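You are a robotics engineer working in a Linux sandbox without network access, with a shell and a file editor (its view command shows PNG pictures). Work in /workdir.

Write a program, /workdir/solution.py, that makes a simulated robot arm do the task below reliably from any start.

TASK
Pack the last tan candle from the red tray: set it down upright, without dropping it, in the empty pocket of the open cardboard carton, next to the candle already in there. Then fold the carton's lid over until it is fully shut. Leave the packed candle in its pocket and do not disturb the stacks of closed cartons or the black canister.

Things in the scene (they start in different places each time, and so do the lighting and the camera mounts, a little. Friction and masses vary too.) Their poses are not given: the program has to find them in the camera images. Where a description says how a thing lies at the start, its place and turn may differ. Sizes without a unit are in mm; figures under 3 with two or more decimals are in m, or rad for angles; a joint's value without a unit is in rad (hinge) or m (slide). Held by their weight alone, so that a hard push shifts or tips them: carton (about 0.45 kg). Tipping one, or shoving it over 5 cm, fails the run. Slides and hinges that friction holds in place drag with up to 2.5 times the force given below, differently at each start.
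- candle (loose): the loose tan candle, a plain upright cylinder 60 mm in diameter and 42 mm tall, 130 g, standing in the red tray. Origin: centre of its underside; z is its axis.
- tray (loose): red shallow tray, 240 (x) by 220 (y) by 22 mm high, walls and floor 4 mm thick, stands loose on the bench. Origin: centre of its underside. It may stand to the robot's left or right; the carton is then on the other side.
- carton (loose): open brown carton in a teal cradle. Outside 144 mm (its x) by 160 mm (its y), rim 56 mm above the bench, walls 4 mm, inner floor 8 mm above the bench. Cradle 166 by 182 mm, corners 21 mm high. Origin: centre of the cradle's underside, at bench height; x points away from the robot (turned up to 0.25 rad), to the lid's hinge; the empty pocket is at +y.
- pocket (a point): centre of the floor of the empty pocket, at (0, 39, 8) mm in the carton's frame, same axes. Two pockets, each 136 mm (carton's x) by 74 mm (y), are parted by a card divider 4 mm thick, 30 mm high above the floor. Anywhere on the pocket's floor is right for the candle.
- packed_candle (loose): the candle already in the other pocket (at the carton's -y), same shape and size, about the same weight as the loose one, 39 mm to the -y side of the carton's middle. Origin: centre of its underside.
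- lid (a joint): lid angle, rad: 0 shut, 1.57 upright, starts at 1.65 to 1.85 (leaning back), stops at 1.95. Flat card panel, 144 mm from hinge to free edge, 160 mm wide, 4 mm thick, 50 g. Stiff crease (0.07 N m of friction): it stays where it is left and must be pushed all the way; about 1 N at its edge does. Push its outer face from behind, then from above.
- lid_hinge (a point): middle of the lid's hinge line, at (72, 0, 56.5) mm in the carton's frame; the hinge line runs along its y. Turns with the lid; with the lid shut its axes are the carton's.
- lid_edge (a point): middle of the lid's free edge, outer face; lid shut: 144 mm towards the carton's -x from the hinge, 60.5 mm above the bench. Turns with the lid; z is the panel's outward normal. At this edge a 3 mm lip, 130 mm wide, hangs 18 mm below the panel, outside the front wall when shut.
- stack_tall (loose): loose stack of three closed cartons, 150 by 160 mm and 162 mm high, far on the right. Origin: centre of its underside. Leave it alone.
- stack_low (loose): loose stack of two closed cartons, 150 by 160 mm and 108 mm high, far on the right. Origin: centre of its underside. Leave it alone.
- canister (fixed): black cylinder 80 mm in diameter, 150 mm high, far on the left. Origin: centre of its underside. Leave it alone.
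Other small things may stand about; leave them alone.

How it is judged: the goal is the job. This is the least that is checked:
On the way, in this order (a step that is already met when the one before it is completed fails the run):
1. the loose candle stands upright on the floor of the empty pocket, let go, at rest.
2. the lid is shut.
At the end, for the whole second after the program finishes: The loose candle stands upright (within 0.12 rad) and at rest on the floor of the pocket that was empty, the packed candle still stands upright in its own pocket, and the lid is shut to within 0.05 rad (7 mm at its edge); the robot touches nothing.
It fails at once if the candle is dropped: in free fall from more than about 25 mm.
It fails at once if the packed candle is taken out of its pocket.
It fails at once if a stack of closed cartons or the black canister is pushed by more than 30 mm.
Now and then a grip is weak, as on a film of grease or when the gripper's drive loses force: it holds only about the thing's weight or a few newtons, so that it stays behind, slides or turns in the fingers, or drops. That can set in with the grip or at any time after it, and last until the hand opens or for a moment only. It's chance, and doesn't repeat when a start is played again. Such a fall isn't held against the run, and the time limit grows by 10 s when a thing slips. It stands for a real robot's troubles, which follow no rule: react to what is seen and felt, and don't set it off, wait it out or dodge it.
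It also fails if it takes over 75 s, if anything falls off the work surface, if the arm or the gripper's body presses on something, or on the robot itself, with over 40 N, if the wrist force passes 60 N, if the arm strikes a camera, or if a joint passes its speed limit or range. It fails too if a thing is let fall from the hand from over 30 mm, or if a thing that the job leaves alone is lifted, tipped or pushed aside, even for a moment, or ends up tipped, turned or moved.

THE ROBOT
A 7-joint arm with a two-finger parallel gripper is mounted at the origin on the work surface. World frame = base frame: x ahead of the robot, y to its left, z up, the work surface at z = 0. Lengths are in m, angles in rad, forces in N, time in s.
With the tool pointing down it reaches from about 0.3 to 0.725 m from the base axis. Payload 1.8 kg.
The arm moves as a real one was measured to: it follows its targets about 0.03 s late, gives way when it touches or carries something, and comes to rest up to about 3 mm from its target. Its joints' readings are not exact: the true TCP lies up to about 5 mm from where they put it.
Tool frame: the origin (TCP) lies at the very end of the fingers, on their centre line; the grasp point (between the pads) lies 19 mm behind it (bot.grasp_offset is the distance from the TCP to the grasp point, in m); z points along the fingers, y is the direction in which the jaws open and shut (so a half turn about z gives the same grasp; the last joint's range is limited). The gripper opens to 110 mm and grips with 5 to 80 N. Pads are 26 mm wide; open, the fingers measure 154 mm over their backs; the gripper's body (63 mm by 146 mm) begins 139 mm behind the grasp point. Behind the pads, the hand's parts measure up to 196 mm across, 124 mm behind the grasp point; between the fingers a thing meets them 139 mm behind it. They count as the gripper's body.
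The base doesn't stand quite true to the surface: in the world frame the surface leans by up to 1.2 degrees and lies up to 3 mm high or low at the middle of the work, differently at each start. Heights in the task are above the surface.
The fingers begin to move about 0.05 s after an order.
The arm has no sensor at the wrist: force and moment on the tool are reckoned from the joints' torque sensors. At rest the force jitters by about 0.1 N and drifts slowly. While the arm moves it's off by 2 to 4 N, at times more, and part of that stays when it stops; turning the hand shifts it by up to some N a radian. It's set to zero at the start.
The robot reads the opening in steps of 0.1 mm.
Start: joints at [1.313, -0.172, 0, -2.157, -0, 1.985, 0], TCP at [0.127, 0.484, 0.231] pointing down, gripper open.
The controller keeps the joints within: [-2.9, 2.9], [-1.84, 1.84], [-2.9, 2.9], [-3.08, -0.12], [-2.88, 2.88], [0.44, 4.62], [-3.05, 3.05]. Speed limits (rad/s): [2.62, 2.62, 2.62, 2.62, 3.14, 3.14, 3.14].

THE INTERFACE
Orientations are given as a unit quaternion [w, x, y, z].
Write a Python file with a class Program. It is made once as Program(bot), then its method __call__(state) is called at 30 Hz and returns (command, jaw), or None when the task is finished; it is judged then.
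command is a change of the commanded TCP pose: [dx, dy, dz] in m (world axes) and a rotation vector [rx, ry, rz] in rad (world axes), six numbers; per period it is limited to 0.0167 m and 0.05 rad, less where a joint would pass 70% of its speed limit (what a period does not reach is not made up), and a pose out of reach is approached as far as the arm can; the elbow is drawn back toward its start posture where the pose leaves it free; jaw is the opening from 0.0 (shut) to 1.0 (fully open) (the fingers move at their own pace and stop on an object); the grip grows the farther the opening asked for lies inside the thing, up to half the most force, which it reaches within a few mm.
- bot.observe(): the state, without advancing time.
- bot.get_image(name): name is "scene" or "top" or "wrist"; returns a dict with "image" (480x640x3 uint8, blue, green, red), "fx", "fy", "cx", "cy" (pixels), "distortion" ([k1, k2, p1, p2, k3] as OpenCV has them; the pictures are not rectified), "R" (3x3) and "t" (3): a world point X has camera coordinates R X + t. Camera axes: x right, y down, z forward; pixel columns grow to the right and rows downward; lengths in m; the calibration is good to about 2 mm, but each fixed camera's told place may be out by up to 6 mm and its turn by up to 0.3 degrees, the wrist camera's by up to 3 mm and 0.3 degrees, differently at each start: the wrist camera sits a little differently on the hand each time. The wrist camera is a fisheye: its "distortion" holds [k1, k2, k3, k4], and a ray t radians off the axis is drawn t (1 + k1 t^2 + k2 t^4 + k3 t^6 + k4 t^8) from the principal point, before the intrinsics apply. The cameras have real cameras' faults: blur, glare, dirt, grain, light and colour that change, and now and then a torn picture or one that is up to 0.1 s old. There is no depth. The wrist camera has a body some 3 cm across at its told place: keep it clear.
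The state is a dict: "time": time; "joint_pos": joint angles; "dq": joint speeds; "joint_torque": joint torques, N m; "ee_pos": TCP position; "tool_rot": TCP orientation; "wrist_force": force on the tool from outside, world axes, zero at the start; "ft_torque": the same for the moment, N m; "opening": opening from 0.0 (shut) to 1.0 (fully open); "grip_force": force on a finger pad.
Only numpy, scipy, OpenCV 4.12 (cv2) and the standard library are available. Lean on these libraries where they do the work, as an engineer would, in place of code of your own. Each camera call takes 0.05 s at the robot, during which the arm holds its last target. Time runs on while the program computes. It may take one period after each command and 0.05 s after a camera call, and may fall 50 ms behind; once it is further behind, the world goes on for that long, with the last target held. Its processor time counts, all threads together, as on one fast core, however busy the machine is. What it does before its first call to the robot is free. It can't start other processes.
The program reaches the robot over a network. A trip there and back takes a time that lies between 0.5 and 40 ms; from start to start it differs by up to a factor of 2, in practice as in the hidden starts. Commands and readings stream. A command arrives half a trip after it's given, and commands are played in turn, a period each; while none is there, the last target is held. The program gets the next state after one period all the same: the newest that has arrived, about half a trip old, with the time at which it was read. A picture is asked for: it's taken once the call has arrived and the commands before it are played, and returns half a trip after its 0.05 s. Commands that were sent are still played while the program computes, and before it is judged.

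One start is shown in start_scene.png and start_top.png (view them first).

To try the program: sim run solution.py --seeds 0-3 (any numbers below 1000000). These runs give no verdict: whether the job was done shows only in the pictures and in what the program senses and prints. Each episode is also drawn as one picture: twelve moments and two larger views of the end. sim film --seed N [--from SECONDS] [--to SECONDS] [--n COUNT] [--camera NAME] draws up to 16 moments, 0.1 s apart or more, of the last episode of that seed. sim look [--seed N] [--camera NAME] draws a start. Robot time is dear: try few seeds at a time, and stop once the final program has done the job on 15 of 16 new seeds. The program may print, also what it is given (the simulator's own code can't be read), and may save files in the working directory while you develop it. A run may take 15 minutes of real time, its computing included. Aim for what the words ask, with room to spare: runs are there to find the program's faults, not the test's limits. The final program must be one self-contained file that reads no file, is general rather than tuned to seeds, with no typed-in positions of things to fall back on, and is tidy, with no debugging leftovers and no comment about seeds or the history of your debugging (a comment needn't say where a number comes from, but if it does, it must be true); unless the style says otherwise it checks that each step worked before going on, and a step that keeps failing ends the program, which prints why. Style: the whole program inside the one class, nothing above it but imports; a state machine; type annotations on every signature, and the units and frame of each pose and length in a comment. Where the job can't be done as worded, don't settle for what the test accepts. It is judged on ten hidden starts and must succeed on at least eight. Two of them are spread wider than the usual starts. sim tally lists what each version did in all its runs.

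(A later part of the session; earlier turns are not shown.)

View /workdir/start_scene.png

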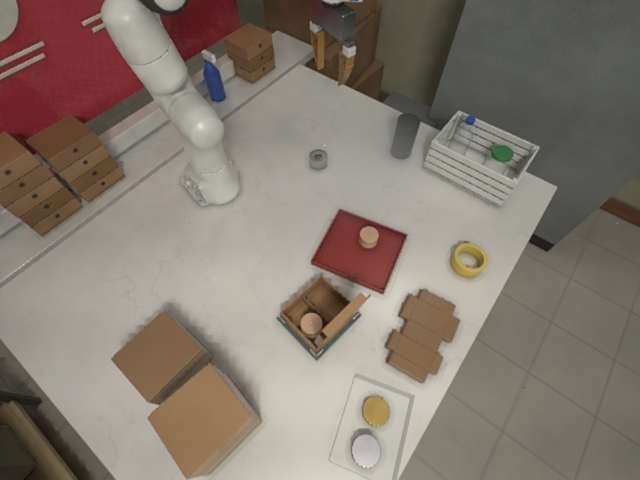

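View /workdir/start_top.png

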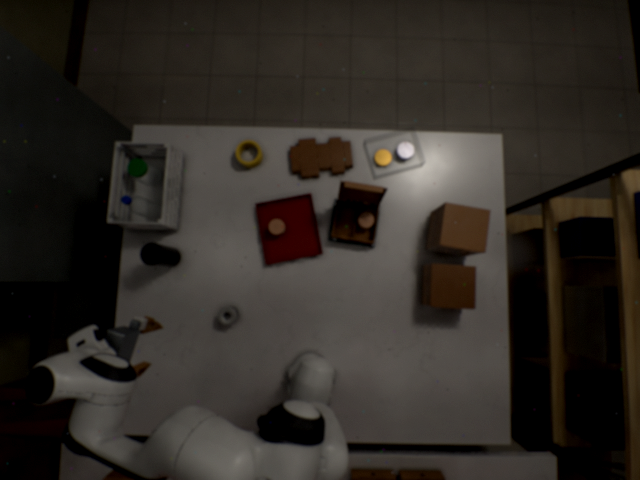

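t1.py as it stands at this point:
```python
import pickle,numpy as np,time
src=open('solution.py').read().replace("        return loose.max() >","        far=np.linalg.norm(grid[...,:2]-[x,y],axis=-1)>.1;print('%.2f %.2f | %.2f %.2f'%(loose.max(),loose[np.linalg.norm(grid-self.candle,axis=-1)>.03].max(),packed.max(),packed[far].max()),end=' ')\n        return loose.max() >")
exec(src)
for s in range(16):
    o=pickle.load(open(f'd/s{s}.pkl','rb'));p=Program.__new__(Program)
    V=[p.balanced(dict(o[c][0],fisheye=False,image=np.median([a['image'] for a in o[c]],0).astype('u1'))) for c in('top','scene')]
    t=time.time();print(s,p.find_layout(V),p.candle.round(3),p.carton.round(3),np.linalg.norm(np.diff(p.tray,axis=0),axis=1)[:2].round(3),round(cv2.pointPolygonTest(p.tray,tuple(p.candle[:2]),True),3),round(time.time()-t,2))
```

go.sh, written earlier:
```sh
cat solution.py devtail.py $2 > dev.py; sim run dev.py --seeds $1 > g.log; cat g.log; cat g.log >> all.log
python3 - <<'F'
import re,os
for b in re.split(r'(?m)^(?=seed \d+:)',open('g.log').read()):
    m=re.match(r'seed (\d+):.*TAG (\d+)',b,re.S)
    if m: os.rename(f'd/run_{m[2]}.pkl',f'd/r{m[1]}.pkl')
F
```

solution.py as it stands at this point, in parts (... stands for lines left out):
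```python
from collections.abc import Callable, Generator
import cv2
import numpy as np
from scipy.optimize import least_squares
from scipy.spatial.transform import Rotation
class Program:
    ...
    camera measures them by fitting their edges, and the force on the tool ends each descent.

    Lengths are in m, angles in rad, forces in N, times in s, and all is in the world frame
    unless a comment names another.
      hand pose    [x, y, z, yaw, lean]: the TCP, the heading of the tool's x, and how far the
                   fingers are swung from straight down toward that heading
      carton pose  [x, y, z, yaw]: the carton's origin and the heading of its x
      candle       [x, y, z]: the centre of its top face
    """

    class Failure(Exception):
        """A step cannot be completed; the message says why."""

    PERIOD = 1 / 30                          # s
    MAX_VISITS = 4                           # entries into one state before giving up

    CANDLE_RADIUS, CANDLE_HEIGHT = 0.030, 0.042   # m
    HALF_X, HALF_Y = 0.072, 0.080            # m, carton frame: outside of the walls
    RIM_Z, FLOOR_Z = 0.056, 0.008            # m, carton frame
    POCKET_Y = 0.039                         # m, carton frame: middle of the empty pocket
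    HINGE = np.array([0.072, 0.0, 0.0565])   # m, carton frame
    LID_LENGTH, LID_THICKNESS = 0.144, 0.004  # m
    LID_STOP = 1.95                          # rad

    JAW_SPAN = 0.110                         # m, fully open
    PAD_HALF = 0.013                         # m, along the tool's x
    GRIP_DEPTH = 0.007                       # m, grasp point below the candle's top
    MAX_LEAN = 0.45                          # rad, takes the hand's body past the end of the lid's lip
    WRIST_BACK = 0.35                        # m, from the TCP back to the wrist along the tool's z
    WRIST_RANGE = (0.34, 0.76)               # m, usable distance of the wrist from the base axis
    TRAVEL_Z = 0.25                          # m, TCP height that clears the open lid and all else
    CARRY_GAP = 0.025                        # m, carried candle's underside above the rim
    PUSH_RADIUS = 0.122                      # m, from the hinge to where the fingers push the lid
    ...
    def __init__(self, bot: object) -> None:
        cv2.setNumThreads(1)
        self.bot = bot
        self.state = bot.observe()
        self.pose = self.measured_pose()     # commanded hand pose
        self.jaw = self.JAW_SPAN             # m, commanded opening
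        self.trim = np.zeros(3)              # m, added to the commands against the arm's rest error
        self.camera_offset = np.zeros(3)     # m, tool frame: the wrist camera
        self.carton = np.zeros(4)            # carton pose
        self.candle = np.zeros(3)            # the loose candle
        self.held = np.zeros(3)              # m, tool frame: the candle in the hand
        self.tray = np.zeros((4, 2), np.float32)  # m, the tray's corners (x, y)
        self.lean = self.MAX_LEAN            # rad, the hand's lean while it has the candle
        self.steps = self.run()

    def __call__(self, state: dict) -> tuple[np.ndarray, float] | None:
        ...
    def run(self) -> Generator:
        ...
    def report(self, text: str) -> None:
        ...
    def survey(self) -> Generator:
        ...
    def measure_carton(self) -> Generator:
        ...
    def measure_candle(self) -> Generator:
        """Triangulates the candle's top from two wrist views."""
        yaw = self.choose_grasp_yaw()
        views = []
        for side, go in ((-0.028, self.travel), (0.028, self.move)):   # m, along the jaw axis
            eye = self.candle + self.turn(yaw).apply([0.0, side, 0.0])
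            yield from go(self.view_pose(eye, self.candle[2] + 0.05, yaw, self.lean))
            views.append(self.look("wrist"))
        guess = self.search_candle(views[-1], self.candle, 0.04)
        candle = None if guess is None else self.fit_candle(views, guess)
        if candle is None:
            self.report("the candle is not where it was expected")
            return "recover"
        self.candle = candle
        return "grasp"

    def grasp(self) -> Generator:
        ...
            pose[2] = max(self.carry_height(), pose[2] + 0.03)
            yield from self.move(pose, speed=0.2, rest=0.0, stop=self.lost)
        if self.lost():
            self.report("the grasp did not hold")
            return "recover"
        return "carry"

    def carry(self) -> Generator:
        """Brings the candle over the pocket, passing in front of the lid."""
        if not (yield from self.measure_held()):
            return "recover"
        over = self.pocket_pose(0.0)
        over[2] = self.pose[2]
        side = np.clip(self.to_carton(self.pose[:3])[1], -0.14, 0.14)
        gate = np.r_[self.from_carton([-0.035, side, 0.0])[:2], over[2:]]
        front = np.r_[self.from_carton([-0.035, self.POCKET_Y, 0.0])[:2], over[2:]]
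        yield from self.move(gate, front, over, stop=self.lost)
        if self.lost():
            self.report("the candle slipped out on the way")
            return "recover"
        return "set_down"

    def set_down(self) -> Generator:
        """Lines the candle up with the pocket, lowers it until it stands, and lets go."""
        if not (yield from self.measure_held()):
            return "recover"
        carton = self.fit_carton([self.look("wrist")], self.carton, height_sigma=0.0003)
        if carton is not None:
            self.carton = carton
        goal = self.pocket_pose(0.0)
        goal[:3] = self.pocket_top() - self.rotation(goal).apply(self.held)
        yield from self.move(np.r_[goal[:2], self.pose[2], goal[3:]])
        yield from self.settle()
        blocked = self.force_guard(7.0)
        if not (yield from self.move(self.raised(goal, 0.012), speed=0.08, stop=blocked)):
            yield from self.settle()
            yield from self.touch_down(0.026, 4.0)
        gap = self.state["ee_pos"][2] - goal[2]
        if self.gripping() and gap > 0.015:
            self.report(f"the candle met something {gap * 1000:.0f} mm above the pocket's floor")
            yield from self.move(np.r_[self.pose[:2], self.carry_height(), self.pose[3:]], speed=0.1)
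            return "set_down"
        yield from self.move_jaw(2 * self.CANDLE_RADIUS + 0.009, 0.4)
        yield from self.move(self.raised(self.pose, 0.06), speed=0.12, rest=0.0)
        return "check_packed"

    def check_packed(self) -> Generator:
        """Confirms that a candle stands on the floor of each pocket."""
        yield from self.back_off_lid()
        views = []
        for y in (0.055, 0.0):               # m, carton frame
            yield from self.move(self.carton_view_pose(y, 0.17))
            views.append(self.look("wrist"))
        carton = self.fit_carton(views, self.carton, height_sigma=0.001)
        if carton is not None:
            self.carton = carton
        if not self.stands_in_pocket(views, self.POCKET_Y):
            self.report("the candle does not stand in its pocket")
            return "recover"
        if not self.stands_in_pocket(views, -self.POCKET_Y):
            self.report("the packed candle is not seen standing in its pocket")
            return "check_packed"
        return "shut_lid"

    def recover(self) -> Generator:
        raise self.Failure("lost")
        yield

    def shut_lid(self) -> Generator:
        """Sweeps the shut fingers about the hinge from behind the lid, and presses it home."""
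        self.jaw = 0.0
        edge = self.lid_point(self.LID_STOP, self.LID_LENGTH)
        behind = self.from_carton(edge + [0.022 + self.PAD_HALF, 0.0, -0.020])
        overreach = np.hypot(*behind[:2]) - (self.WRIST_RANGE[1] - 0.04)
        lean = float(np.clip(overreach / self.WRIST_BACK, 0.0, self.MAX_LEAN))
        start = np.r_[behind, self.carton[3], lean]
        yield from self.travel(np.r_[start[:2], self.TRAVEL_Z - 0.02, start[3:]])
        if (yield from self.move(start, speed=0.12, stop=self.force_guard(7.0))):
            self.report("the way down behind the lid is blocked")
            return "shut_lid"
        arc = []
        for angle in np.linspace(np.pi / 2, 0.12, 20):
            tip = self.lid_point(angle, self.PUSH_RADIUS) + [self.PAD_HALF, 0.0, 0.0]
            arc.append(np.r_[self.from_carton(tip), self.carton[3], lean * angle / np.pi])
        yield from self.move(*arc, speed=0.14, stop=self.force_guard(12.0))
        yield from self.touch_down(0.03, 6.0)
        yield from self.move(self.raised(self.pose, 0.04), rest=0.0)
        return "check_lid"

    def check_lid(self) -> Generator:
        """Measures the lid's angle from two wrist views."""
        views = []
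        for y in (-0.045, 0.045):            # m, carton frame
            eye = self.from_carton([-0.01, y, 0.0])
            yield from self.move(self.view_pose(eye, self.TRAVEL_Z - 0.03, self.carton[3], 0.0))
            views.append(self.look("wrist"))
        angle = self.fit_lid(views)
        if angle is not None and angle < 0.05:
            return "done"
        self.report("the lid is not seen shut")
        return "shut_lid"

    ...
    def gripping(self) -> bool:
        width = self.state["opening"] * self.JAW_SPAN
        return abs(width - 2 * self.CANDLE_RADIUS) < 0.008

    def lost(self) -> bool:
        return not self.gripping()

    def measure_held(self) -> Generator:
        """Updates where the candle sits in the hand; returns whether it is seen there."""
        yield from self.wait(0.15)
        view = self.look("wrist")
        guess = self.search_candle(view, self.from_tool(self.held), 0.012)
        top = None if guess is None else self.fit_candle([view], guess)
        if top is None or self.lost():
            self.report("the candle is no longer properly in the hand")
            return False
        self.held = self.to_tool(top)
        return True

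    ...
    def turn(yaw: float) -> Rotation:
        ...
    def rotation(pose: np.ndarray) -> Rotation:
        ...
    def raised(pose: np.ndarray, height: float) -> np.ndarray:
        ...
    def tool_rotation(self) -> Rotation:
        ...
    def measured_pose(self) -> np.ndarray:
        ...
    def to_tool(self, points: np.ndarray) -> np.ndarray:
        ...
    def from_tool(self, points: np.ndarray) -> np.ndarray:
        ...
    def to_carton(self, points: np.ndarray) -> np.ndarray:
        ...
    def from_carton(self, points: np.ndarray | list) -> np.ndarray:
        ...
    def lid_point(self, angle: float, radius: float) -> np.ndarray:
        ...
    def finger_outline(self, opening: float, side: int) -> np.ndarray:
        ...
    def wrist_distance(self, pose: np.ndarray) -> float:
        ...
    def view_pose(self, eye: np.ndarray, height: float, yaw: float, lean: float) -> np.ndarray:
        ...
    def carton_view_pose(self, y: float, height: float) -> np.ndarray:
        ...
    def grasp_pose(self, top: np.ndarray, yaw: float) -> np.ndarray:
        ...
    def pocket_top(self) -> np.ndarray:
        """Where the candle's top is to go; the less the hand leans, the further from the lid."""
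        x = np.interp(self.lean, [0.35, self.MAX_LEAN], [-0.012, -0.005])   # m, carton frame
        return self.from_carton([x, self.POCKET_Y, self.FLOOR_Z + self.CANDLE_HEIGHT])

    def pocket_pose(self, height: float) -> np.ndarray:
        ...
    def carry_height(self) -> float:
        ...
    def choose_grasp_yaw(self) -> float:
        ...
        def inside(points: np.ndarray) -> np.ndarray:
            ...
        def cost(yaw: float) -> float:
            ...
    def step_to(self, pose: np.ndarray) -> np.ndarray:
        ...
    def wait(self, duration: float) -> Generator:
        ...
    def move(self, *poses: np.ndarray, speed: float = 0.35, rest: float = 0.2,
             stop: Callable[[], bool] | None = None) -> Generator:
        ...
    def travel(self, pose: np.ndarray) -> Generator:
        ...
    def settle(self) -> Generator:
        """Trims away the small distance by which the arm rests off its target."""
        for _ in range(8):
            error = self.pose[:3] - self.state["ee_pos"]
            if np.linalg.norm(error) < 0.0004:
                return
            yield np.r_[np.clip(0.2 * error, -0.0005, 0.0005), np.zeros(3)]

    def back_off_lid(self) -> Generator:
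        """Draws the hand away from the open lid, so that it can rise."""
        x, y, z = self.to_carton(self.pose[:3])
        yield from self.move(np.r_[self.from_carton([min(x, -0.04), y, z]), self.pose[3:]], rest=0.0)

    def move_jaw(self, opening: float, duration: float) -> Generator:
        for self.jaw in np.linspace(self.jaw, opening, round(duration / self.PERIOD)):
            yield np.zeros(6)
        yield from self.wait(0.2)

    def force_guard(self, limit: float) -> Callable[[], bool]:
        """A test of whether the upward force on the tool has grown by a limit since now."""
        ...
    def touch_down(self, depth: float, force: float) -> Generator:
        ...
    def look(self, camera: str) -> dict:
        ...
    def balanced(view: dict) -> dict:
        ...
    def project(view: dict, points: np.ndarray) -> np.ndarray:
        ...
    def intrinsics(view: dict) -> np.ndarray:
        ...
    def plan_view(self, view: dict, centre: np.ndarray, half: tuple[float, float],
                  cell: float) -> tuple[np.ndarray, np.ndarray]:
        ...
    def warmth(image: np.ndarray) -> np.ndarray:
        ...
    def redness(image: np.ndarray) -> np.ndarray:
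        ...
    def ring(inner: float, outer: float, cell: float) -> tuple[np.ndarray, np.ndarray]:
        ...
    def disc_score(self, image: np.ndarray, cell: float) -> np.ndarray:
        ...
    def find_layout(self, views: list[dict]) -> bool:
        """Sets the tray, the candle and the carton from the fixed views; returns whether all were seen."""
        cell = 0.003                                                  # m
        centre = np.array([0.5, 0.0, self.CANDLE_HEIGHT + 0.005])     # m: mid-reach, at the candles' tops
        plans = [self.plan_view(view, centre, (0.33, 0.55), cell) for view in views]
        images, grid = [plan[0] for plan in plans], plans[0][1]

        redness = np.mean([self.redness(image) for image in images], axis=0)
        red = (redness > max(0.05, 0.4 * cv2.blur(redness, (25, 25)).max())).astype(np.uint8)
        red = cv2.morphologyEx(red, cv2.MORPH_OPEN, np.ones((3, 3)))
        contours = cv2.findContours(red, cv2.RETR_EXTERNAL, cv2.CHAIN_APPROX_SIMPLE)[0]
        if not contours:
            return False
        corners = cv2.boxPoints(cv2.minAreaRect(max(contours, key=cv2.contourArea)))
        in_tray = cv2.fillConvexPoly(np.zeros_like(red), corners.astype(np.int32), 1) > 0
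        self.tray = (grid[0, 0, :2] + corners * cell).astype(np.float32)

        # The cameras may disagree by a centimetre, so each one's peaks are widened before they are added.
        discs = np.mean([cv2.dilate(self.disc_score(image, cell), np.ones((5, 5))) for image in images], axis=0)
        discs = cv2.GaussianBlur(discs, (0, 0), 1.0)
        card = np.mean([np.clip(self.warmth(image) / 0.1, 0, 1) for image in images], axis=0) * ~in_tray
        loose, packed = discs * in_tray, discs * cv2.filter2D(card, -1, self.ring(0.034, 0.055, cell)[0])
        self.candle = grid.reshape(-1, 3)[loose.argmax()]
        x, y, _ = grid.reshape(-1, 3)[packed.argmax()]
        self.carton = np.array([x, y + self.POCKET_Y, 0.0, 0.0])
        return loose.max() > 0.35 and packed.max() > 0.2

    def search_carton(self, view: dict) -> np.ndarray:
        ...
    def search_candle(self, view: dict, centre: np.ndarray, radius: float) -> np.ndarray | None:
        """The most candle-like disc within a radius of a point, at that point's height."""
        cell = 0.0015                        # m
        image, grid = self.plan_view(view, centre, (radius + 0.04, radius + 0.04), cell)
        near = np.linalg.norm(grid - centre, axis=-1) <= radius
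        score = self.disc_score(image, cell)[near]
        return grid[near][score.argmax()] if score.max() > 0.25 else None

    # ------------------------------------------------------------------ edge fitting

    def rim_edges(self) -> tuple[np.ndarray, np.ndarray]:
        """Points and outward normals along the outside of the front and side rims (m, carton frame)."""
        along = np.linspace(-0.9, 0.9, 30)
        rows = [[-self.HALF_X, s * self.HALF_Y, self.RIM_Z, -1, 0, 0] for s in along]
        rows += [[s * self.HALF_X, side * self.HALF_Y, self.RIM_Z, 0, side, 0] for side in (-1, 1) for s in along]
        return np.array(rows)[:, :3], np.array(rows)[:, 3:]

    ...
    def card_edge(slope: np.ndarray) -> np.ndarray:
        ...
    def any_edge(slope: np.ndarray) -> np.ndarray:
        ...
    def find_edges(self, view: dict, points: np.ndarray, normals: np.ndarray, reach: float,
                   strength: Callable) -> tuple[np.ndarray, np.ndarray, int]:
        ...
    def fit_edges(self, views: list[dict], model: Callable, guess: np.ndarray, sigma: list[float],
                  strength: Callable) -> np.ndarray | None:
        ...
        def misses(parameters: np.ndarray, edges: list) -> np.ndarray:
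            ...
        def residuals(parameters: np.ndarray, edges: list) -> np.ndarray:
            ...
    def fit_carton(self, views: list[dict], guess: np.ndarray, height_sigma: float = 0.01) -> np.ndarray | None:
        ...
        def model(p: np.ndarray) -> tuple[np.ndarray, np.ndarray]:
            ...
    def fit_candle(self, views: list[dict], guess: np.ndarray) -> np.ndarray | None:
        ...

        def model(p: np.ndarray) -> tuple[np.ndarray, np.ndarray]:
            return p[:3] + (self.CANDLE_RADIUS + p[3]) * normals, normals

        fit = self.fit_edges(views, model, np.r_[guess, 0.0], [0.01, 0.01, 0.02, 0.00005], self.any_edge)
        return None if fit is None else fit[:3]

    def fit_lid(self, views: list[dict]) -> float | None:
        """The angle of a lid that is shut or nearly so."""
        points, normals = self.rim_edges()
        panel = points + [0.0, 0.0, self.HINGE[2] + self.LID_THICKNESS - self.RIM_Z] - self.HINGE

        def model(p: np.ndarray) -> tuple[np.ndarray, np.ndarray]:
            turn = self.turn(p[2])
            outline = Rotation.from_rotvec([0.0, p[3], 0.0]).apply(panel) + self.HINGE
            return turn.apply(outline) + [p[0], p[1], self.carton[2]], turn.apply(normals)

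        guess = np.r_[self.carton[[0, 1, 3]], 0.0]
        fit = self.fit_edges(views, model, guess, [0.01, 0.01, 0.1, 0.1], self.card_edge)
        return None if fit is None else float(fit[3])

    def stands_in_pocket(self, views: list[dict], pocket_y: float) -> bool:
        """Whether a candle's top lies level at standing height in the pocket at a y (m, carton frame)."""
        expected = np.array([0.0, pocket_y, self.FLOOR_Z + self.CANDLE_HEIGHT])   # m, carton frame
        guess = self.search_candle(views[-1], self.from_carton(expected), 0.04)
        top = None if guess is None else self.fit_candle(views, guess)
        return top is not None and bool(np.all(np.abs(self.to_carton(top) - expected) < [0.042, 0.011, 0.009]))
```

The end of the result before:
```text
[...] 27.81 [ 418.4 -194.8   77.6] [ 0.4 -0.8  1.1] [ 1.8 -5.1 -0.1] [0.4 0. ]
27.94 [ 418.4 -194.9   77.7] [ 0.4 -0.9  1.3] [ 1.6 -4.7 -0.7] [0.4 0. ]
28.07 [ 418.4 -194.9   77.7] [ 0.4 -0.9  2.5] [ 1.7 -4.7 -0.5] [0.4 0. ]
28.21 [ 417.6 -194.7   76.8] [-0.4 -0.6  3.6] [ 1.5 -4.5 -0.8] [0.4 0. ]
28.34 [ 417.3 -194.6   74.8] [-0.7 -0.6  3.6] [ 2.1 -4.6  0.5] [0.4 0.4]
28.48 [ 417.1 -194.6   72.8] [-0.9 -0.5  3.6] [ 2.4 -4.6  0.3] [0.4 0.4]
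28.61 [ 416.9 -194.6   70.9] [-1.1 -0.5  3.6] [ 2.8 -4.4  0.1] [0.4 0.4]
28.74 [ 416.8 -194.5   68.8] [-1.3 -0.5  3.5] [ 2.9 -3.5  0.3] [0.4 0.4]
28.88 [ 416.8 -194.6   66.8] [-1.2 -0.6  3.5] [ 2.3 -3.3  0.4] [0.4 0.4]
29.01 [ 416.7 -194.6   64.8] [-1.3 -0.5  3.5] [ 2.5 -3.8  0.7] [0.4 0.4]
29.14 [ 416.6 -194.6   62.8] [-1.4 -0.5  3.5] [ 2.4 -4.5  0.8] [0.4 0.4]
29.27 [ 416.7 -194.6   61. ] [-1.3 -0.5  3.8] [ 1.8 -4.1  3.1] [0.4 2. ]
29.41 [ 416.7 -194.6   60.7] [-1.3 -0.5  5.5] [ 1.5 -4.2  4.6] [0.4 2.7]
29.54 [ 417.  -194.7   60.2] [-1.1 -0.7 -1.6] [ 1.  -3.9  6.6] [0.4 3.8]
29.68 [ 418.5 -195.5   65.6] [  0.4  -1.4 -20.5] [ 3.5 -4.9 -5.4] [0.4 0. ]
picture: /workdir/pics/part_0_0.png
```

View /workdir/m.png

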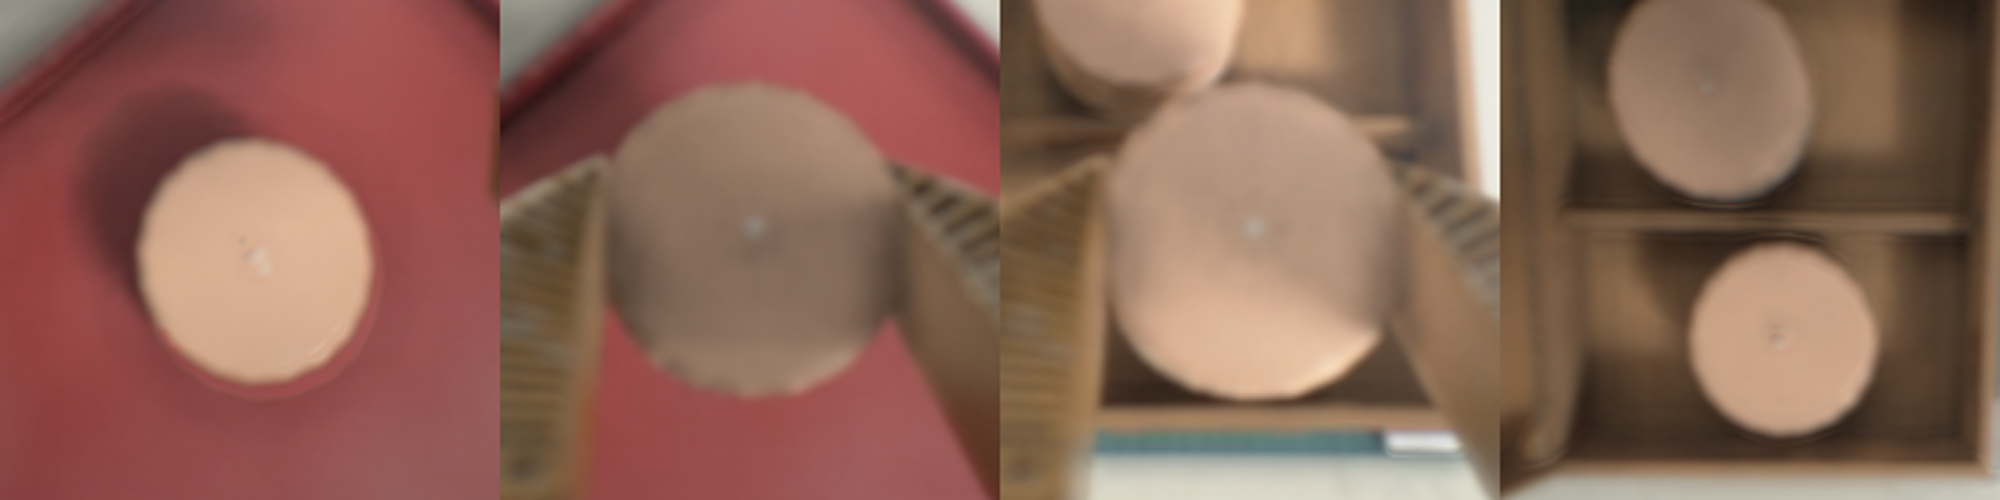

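```bash
cd /workdir; cat > ed.py <<'E'
s=open('solution.py').read()
def R(a,b,n=1):
    global s
    assert s.count(a)>=1 and (n==0 or s.count(a)==n),(a,s.count(a)); s=s.replace(a,b)
def F(name,new):
    global s
    import re
    i=s.index('    def '+name+'('); j=i+re.search(r'\n\n    (def |@|# ---)|\Z',s[i:]).start()
    s=s[:i]+new.strip('\n')+s[j:]
def W(): open('solution.py','w').write(s.rstrip('\n')+'\n')
E
python3 - <<'E'
from ed import *
R("the centre of its top face","the centre of its top outline, at the rounded shoulder")
R("    CANDLE_RADIUS, CANDLE_HEIGHT = 0.030, 0.042   # m\n","    CANDLE_RADIUS = 0.030                    # m\n    SHOULDER = 0.038                         # m, the candle's top outline above its underside\n")
R("CANDLE_HEIGHT","SHOULDER",0)
R("self.SHOULDER + 0.005])","self.SHOULDER + 0.008])")
R("GRIP_DEPTH = 0.007                       # m, grasp point below the candle's top","GRIP_DEPTH = 0.004                       # m, grasp point below the candle's shoulder")
R("        self.trim = np.zeros(3)              # m, added to the commands against the arm's rest error\n","")
R("((-0.028, self.travel), (0.028, self.move))","((-0.02, self.travel), (0.03, self.move))")
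R("""        blocked = self.force_guard(7.0)
        if not (yield from self.move(self.raised(goal, 0.012), speed=0.08, stop=blocked)):
""","""        blocked = self.force_guard(7.0)
        if not (yield from self.move(self.raised(goal, 0.012), speed=0.08, stop=lambda: blocked() or self.lost())):
""")
F("recover",'''
    def recover(self) -> Generator:
        """Frees the hand, putting back a candle that sits badly in it, and finds the candle again."""
        if self.gripping():
            spot = self.grasp_pose(np.r_[self.tray.mean(axis=0), self.SHOULDER], self.pose[3])
            yield from self.carry_to(np.r_[spot[:2], self.pose[2], spot[3:]])
            if self.gripping():
                yield from self.move(self.raised(spot, 0.035), speed=0.08, stop=self.force_guard(7.0))
                yield from self.touch_down(0.04, 4.0)
            self.candle = self.from_tool(self.held)
        yield from self.let_go()
        yield from self.back_off_lid()
        yield from self.travel(self.view_pose(self.candle, self.TRAVEL_Z, self.pose[3], 0.1))
        yield from self.move_jaw(self.JAW_SPAN, 0.1)
        candle = self.search_stray(self.look("wrist"))
        if candle is None:
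            self.report("the candle is not in sight")
            return "recover"
        self.candle = candle
        return "measure_candle"
''')
F("carry",'''
    def carry(self) -> Generator:
        """Brings the candle over the pocket."""
        if not (yield from self.measure_held()):
            return "recover"
        over = self.pocket_pose(0.0)
        over[2] = self.pose[2]
        yield from self.carry_to(over)
        if self.lost():
            self.report("the candle slipped out on the way")
            return "recover"
        return "set_down"
''')
R('''        self.candle = candle
        return "grasp"''','''        self.candle = candle
        return "check_packed" if self.in_pocket(candle, self.POCKET_Y) else "grasp"''')
R('''        yield from self.move_jaw(2 * self.CANDLE_RADIUS + 0.009, 0.4)
        yield from self.move(self.raised(self.pose, 0.06), speed=0.12, rest=0.0)
''','''        yield from self.let_go()
''')
R('''    def measure_held(''','''    def carry_to(self, pose: np.ndarray) -> Generator:
        """Moves level to a hand pose, passing in front of the lid, and halts if the candle is lost."""
        ends = self.to_carton(np.array([self.pose[:3], pose[:3]]))[:, 1]
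        gates = np.clip(ends, -0.14, 0.14)   # m, carton frame: the stretch of y alongside the lid
        via = [np.r_[self.from_carton([-0.035, y, 0.0])[:2], pose[2:]] for y in gates if gates[0] != gates[1]]
        yield from self.move(*via, pose, stop=self.lost)
        self.candle = self.from_tool(self.held)

    def let_go(self) -> Generator:
        """Opens the jaws as far as the pocket allows and lifts the fingers above the rim."""
        yield from self.move_jaw(max(self.jaw, 2 * self.CANDLE_RADIUS + 0.009), 0.4)
        rise = max(self.carry_height() - 0.015 - self.pose[2], 0.0)
        yield from self.move(self.raised(self.pose, rise), speed=0.12, rest=0.0)

    def measure_held(''')
F("back_off_lid",'''
    def back_off_lid(self) -> Generator:
        """Draws a hand that is over the carton away from the open lid, so that it can rise."""
        x, y, z = self.to_carton(self.pose[:3])
        if abs(y) < self.HALF_Y + 0.06 and -0.04 < x < self.HALF_X:
            yield from self.move(np.r_[self.from_carton([-0.04, y, z]), self.pose[3:]], rest=0.0)
''')
R('''    # ------------------------------------------------------------------ edge fitting
''','''    def search_stray(self, view: dict) -> np.ndarray | None:
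        """The most candle-like disc, other than the packed candle, on the bench or on top of the carton."""
        cell = 0.002                         # m
        packed = self.project(view, self.from_carton([[0.0, -self.POCKET_Y, self.FLOOR_Z + self.SHOULDER]]))
        best, best_score = None, 0.25
        for base, half in ((0.004, 0.2), (self.RIM_Z, 0.1)):   # m: the underside's height, the search's half-width
            around = self.candle if base < self.RIM_Z else self.carton
            centre = np.r_[around[:2], self.carton[2] + base + self.SHOULDER]
            image, grid = self.plan_view(view, centre, (half, half), cell)
            colour = cv2.blur(image, (15, 15))
            tan = (self.warmth(colour) > 0.05) & (self.redness(colour) > -0.04)
            apart = np.linalg.norm(self.project(view, grid) - packed, axis=-1) > 20   # pixels
            score = self.disc_score(image, cell) * tan * apart
            if score.max() > best_score:
                best, best_score = grid.reshape(-1, 3)[score.argmax()], score.max()
        return best

    # ------------------------------------------------------------------ edge fitting
''')
R("[-self.HALF_X, s * self.HALF_Y, self.RIM_Z","[-self.HALF_X, 0.85 * s * self.HALF_Y, self.RIM_Z")
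F("fit_lid",'''
    def fit_lid(self, views: list[dict]) -> float | None:
        """The angle of a lid that is shut or nearly so."""
        points, normals = self.rim_edges()
        panel = points + [0.0, 0.0, self.HINGE[2] + self.LID_THICKNESS - self.RIM_Z] - self.HINGE
        panel[:, 0] += 0.004 * normals[:, 0]     # m, the lip stands out at the front

        def model(p: np.ndarray) -> tuple[np.ndarray, np.ndarray]:
            turn = self.turn(p[3])
            outline = Rotation.from_rotvec([0.0, p[4], 0.0]).apply(panel) + self.HINGE
            return turn.apply(outline) + p[:3], turn.apply(normals)

        guess = np.r_[self.search_carton(views[-1]), 0.0]
        fit = self.fit_edges(views, model, guess, [0.01, 0.01, 0.001, 0.1, 0.1], self.card_edge)
        return None if fit is None else float(fit[4])
''')
F("stands_in_pocket",'''
    def stands_in_pocket(self, views: list[dict], pocket_y: float) -> bool:
        """Whether the views show an upright candle in the pocket at a y (m, carton frame)."""
        guess = self.search_candle(views[-1], self.from_carton([0.0, pocket_y, self.FLOOR_Z + self.SHOULDER]), 0.04)
        top = None if guess is None else self.fit_candle(views, guess)
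        return top is not None and self.in_pocket(top, pocket_y)

    def in_pocket(self, top: np.ndarray, pocket_y: float) -> bool:
        """Whether a candle's top is at standing height in the pocket at a y (m, carton frame)."""
        miss = self.to_carton(top) - [0.0, pocket_y, self.FLOOR_Z + self.SHOULDER]
        return bool(np.all(np.abs(miss) < [0.042, 0.012, 0.010]))
''')
R("for y in (-0.045, 0.045):            # m, carton frame\n            eye = self.from_carton([-0.01, y, 0.0])","for y in (-0.045, 0.045):            # m, carton frame\n            eye = self.from_carton([0.0, y, 0.0])")
R("""        loose, packed = discs * in_tray, discs * cv2.filter2D(card, -1, self.ring(0.034, 0.055, cell)[0])
""","""        loose = discs * in_tray
        packed = discs * cv2.filter2D(card, -1, self.ring(0.034, 0.055, cell)[0]) * (cv2.blur(redness, (31, 31)) > -0.04)
""")
W()
E
python3 t1.py | cut -c1-40; bash go.sh 1-4
```

```text
0.93 0.37 | 0.77 0.21 0 True [0.494 0.30
0.93 0.26 | 0.87 0.22 1 True [ 0.575 -0.
0.96 0.38 | 0.93 0.23 2 True [0.431 0.26
0.95 0.38 | 0.96 0.37 3 True [ 0.434 -0.
0.95 0.36 | 0.94 0.24 4 True [0.614 0.23
0.97 0.35 | 0.83 0.22 5 True [ 0.47  -0.
0.93 0.29 | 0.91 0.20 6 True [0.677 0.12
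0.96 0.32 | 0.91 0.24 7 True [ 0.455 -0.
0.94 0.26 | 0.95 0.23 8 True [0.467 0.27
0.96 0.35 | 0.93 0.25 9 True [ 0.422 -0.
0.94 0.32 | 0.90 0.19 10 True [0.476 0.2
0.95 0.31 | 0.90 0.28 11 True [0.323 0.2
0.96 0.32 | 0.86 0.22 12 True [ 0.53  -0
0.97 0.30 | 0.88 0.19 13 True [ 0.557 -0
0.97 0.30 | 0.95 0.22 14 True [ 0.455 -0
0.95 0.28 | 0.68 0.29 15 True [0.452 0.2
seed 1: ran (33.81 s)
  peaks (forces smoothed over 0.04 s; joint_speed as a share of its limit): {'wrist_N': 7.35, 'joint_speed': 0.45}
  printed:
    [  3.5 s] fit_carton [2] [ 0.4632  0.1005  0.003   0.2244 -0.    ] d=[ 1.2288 -0.4614  3.0139]
    [  5.4 s] fit_carton [2, 3, 4] [0.462  0.1004 0.0021 0.2292 0.0001] d=[-1.2773 -0.1492 -0.9246]
    [  9.2 s] fit_candle [5, 6] [ 0.5826 -0.2581  0.0371 -0.    ] d=[ 0.1223 -0.0788 -8.8785]
    [ 12.7 s] fit_candle [7] [ 0.5834 -0.2591  0.1216 -0.    ] d=[-1.3095 -0.5359  1.5071]
    [ 12.7 s] held [  1.1808   0.     -22.4122] -> [  2.2468  -1.7144 -23.5701] open 57.0 F 40.0 yaw -1.62 lean 0.45
    [ 14.9 s] fit_candle [8] [ 0.4501  0.1362  0.1242 -0.    ] d=[ 0.7113 -0.7162  1.9559]
    [ 14.9 s] held [  2.2468  -1.7144 -23.5701] -> [  5.1868  -1.9003 -24.3215] open 57.0 F 40.0 yaw -1.34 lean 0.45
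    [ 14.9 s] fit_carton [9] [ 0.4608  0.1052  0.0019  0.2384 -0.0001] d=[-1.1391  4.8172 -0.2294]
    [ 18.9 s] touch True after 14.3 tcp in carton [-7.3434 33.2009 20.1546]
    [ 22.6 s] fit_carton [10, 11] [0.4625 0.101  0.004  0.2284 0.0002] d=[ 1.6429 -4.205   2.1211]
    [ 22.6 s] fit_candle [10, 11] [0.4492 0.1431 0.0415 0.    ] d=[ 0.068   1.1238 -8.4876]
    [ 22.6 s] fit_candle [10, 11] [0.452  0.0584 0.0446 0.    ] d=[ 0.1957 -0.0797 -5.4267]
    [ 29.9 s] touch True after 18.8 tcp in carton [-36.0905  -0.5261  56.6349]
    [ 32.3 s] fit_lid [12, 13] [ 0.4583  0.0969  0.0014  0.2209 -0.0439] d=[ 3.8894 -0.1138 -2.6136]
    [ 32.3 s] candle packed and lid shut
    qmin [-0.09 -0.48 -0.27 -2.58 -0.65  1.86 -0.14] qmax [ 1.31  0.46  0.22 -1.62  0.04  2.46  2.32]
    TAG 203473
seed 2: ran (33.46 s, 0.06 s of it while the program computed)
  peaks (forces smoothed over 0.04 s; joint_speed as a share of its limit): {'wrist_N': 7.74, 'joint_speed': 0.48}
  printed:
    [  3.5 s] fit_carton [2] [ 0.5531 -0.2312 -0.0025 -0.2051 -0.    ] d=[ 0.0568  0.8425 -2.5025]
    [  5.5 s] fit_carton [2, 3, 4] [ 0.554  -0.2307 -0.0037 -0.2047  0.0001] d=[ 0.9341  0.4566 -1.168 ]
    [  8.9 s] fit_candle [5, 6] [0.4315 0.2619 0.042  0.    ] d=[-0.955  -0.6466 -4.0059]
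    [ 12.4 s] fit_candle [7] [ 0.4312  0.2628  0.1167 -0.    ] d=[-0.8729  0.3269  2.649 ]
    [ 12.4 s] held [  1.7917   0.     -22.6277] -> [  1.2706  -0.4748 -25.8295] open 57.0 F 40.0 yaw -1.66 lean 0.45
    [ 14.7 s] fit_candle [8] [ 0.5563 -0.1883  0.1162 -0.    ] d=[-0.7045 -0.4311 -2.1059]
    [ 14.7 s] held [  1.2706  -0.4748 -25.8295] -> [ -1.7779   0.7456 -24.9649] open 57.0 F 40.0 yaw -1.78 lean 0.45
    [ 14.7 s] fit_carton [9] [ 0.555  -0.2277 -0.0044 -0.1973 -0.0003] d=[ 1.0277  2.9583 -0.7295]
    [ 18.6 s] touch True after 13.0 tcp in carton [-5.1188 26.4306 23.7318]
    [ 22.3 s] fit_carton [10, 11] [ 0.554  -0.2321 -0.0027 -0.2035  0.0001] d=[-0.9902 -4.3716  1.6955]
    [ 22.3 s] fit_candle [10, 11] [ 0.5576 -0.1933  0.0396  0.0001] d=[ 0.1989  0.6091 -3.655 ]
    [ 22.3 s] fit_candle [10, 11] [ 0.552  -0.2702  0.044   0.0001] d=[-0.147   0.1388  0.7194]
    [ 29.5 s] touch True after 15.8 tcp in carton [-37.0025   0.4777  60.0444]
    [ 31.8 s] fit_lid [12, 13] [ 0.5509 -0.2358 -0.0055 -0.2021 -0.013 ] d=[ 2.8599 -1.7067 -2.8009]
    [ 31.8 s] candle packed and lid shut
    qmin [-0.49 -0.65 -0.37 -2.51 -0.55  1.61 -0.34] qmax [ 1.31  0.59  0.39 -1.17  0.01  2.38  2.61]
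    TAG 530561
seed 3: ran (63.8 s, 0.05 s of it while the program computed)
  peaks (forces smoothed over 0.04 s; joint_speed as a share of its limit): {'wrist_N': 6.55, 'joint_speed': 0.6}
  printed:
    [  3.5 s] fit_carton [2] [ 0.5106  0.1377  0.0012  0.046  -0.    ] d=[ 2.6296 -0.2856  1.1606]
    [  5.5 s] fit_carton [2, 3, 4] [ 0.5108  0.1378 -0.      0.0483  0.0002] d=[ 0.1214  0.0551 -1.2033]
    [  9.5 s] fit_candle [5, 6] [ 0.4367 -0.295   0.037   0.    ] d=[-0.2666  0.4548 -9.0189]
    [ 13.0 s] fit_candle [7] [ 0.4363 -0.2951  0.1203 -0.    ] d=[-0.7587  0.0087  2.6689]
    [ 13.0 s] held [  1.488    0.     -22.2882] -> [  2.6252  -0.7375 -24.7039] open 57.0 F 39.9 yaw -1.60 lean 0.45
    [ 15.4 s] fit_candle [8] [ 0.5052  0.1753  0.1215 -0.    ] d=[ 0.7816 -0.3781  0.4554]
    [ 15.4 s] held [  2.6252  -0.7375 -24.7039] -> [  4.5449  -1.4271 -24.2741] open 57.0 F 39.9 yaw -1.52 lean 0.45
    [ 15.4 s] fit_carton [9] [ 0.5099  0.1406 -0.0005  0.0461 -0.0002] d=[-0.8243  2.8447 -0.4224]
    [ 19.1 s] touch True after 10.4 tcp in carton [-6.7211 32.3337 24.1992]
    [ 22.8 s] fit_carton [10, 11] [0.5115 0.1368 0.0007 0.0489 0.0001] d=[ 1.5914 -3.8266  1.173 ]
    [ 22.8 s] fit_candle [10, 11] [0.5044 0.1802 0.0447 0.0001] d=[-0.7468 -0.0119 -2.0316]
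    [ 22.8 s] fit_candle [10, 11] [0.4983 0.0976 0.0507 0.    ] d=[-0.16    1.2467  4.0199]
    [ 30.8 s] touch False after 29.5 tcp in carton [-37.114    0.2993  45.6807]
    [ 33.2 s] fit_lid [12, 13] None d=None
    [ 33.2 s] the lid is not seen shut
    [ 40.5 s] touch False after 29.5 tcp in carton [-37.1655   0.5118  45.6782]
    [ 42.9 s] fit_lid [14, 15] None d=None
    [ 42.9 s] the lid is not seen shut
    [ 50.1 s] touch False after 29.5 tcp in carton [-37.16     0.4935  45.6802]
    [ 52.5 s] fit_lid [16, 17] None d=None
    [ 52.5 s] the lid is not seen shut
    [ 59.8 s] touch False after 29.5 tcp in carton [-37.164    0.4905  45.677 ]
    [ 62.2 s] fit_lid [18, 19] None d=None
    [ 62.2 s] the lid is not seen shut
    [ 62.2 s] stopped in shut_lid: no success in 4 tries
    qmin [-0.34 -0.44 -0.34 -2.54 -0.88  1.78 -0.  ] qmax [ 1.31  0.46  0.34 -1.34  0.02  2.63  2.38]
    TAG 283808
seed 4: ran (29.61 s)
  peaks (forces smoothed over 0.04 s; joint_speed as a share of its limit): {'wrist_N': 10.14, 'joint_speed': 0.71}
  printed:
    [  3.5 s] fit_carton [2] [ 0.4966 -0.2713  0.0012 -0.2055 -0.    ] d=[-1.3618  0.6782  1.1624]
    [  5.5 s] fit_carton [2, 3, 4] [ 0.4969 -0.2713 -0.001  -0.2062  0.0002] d=[ 0.2904  0.0499 -2.1862]
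    [ 10.3 s] fit_candle [5, 6] [0.6225 0.2393 0.0422 0.    ] d=[ 1.0227 -0.6956 -3.768 ]
    [ 13.8 s] fit_candle [7] [ 0.6205  0.2385  0.1169 -0.    ] d=[-1.3974  0.856   1.233 ]
    [ 13.8 s] held [  1.4993   0.     -22.1985] -> [  1.54     0.3401 -23.5506] open 57.0 F 40.0 yaw 1.17 lean 0.45
    [ 17.6 s] fit_candle [8] [ 0.5064 -0.2077  0.1168 -0.    ] d=[ 1.2353  1.2443 -2.1246]
    [ 17.6 s] held [  1.54     0.3401 -23.5506] -> [ -0.4941   0.6471 -22.1721] open 57.0 F 40.0 yaw -1.78 lean 0.45
    [ 17.6 s] fit_carton [9] [ 0.4967 -0.2696 -0.0009 -0.1998  0.    ] d=[-0.1814  1.6883  0.1326]
    [ 19.3 s] the candle met something 49 mm above the pocket's floor
    [ 20.2 s] fit_candle [10] [ 0.5024 -0.2117  0.1218 -0.    ] d=[2.0539 1.5419 4.7271]
    [ 20.2 s] held [ -0.4941   0.6471 -22.1721] -> [  1.5151   0.0981 -26.4518] open 57.0 F 40.0 yaw -1.77 lean 0.45
    [ 20.2 s] fit_carton [11] [ 0.4976 -0.2697 -0.0006 -0.2097  0.0001] d=[ 0.8987 -0.1622  0.3162]
    [ 22.0 s] the candle met something 52 mm above the pocket's floor
    [ 22.9 s] fit_candle [12] [ 0.4997 -0.2161  0.1204 -0.    ] d=[ 0.4963 -0.1807 -1.121 ]
    [ 22.9 s] held [  1.5151   0.0981 -26.4518] -> [  1.1747  -0.405  -25.3717] open 57.0 F 40.0 yaw -1.78 lean 0.45
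    [ 22.9 s] fit_carton [13] [ 0.4985 -0.2699 -0.0002 -0.2199  0.0002] d=[ 0.8298 -0.1208  0.4144]
    [ 24.7 s] the candle met something 51 mm above the pocket's floor
    [ 25.6 s] fit_candle [14] [ 0.5005 -0.2201  0.1214 -0.    ] d=[-0.0493 -0.008   0.4949]
    [ 25.6 s] held [  1.1747  -0.405  -25.3717] -> [  1.3993  -0.3556 -25.8128] open 57.0 F 40.0 yaw -1.79 lean 0.45
    [ 25.6 s] fit_carton [15] [ 0.4992 -0.27    0.0003 -0.2256  0.0002] d=[ 0.6954 -0.1815  0.4122]
    [ 27.4 s] the candle met something 49 mm above the pocket's floor
    [ 28.3 s] stopped in set_down: no success in 4 tries
    qmin [-0.18 -0.79 -0.37 -2.6  -0.75  1.82 -1.48] qmax [ 1.31  0.43  0.2  -1.82  0.67  3.01  2.01]
    TAG 292034
seed 1 drawn, picture: /workdir/pics/film_23_1.png
seed 2 drawn, picture: /workdir/pics/film_23_2.png
seed 3 drawn, picture: /workdir/pics/film_23_3.png
seed 4 drawn, picture: /workdir/pics/film_23_4.png
4 run
```

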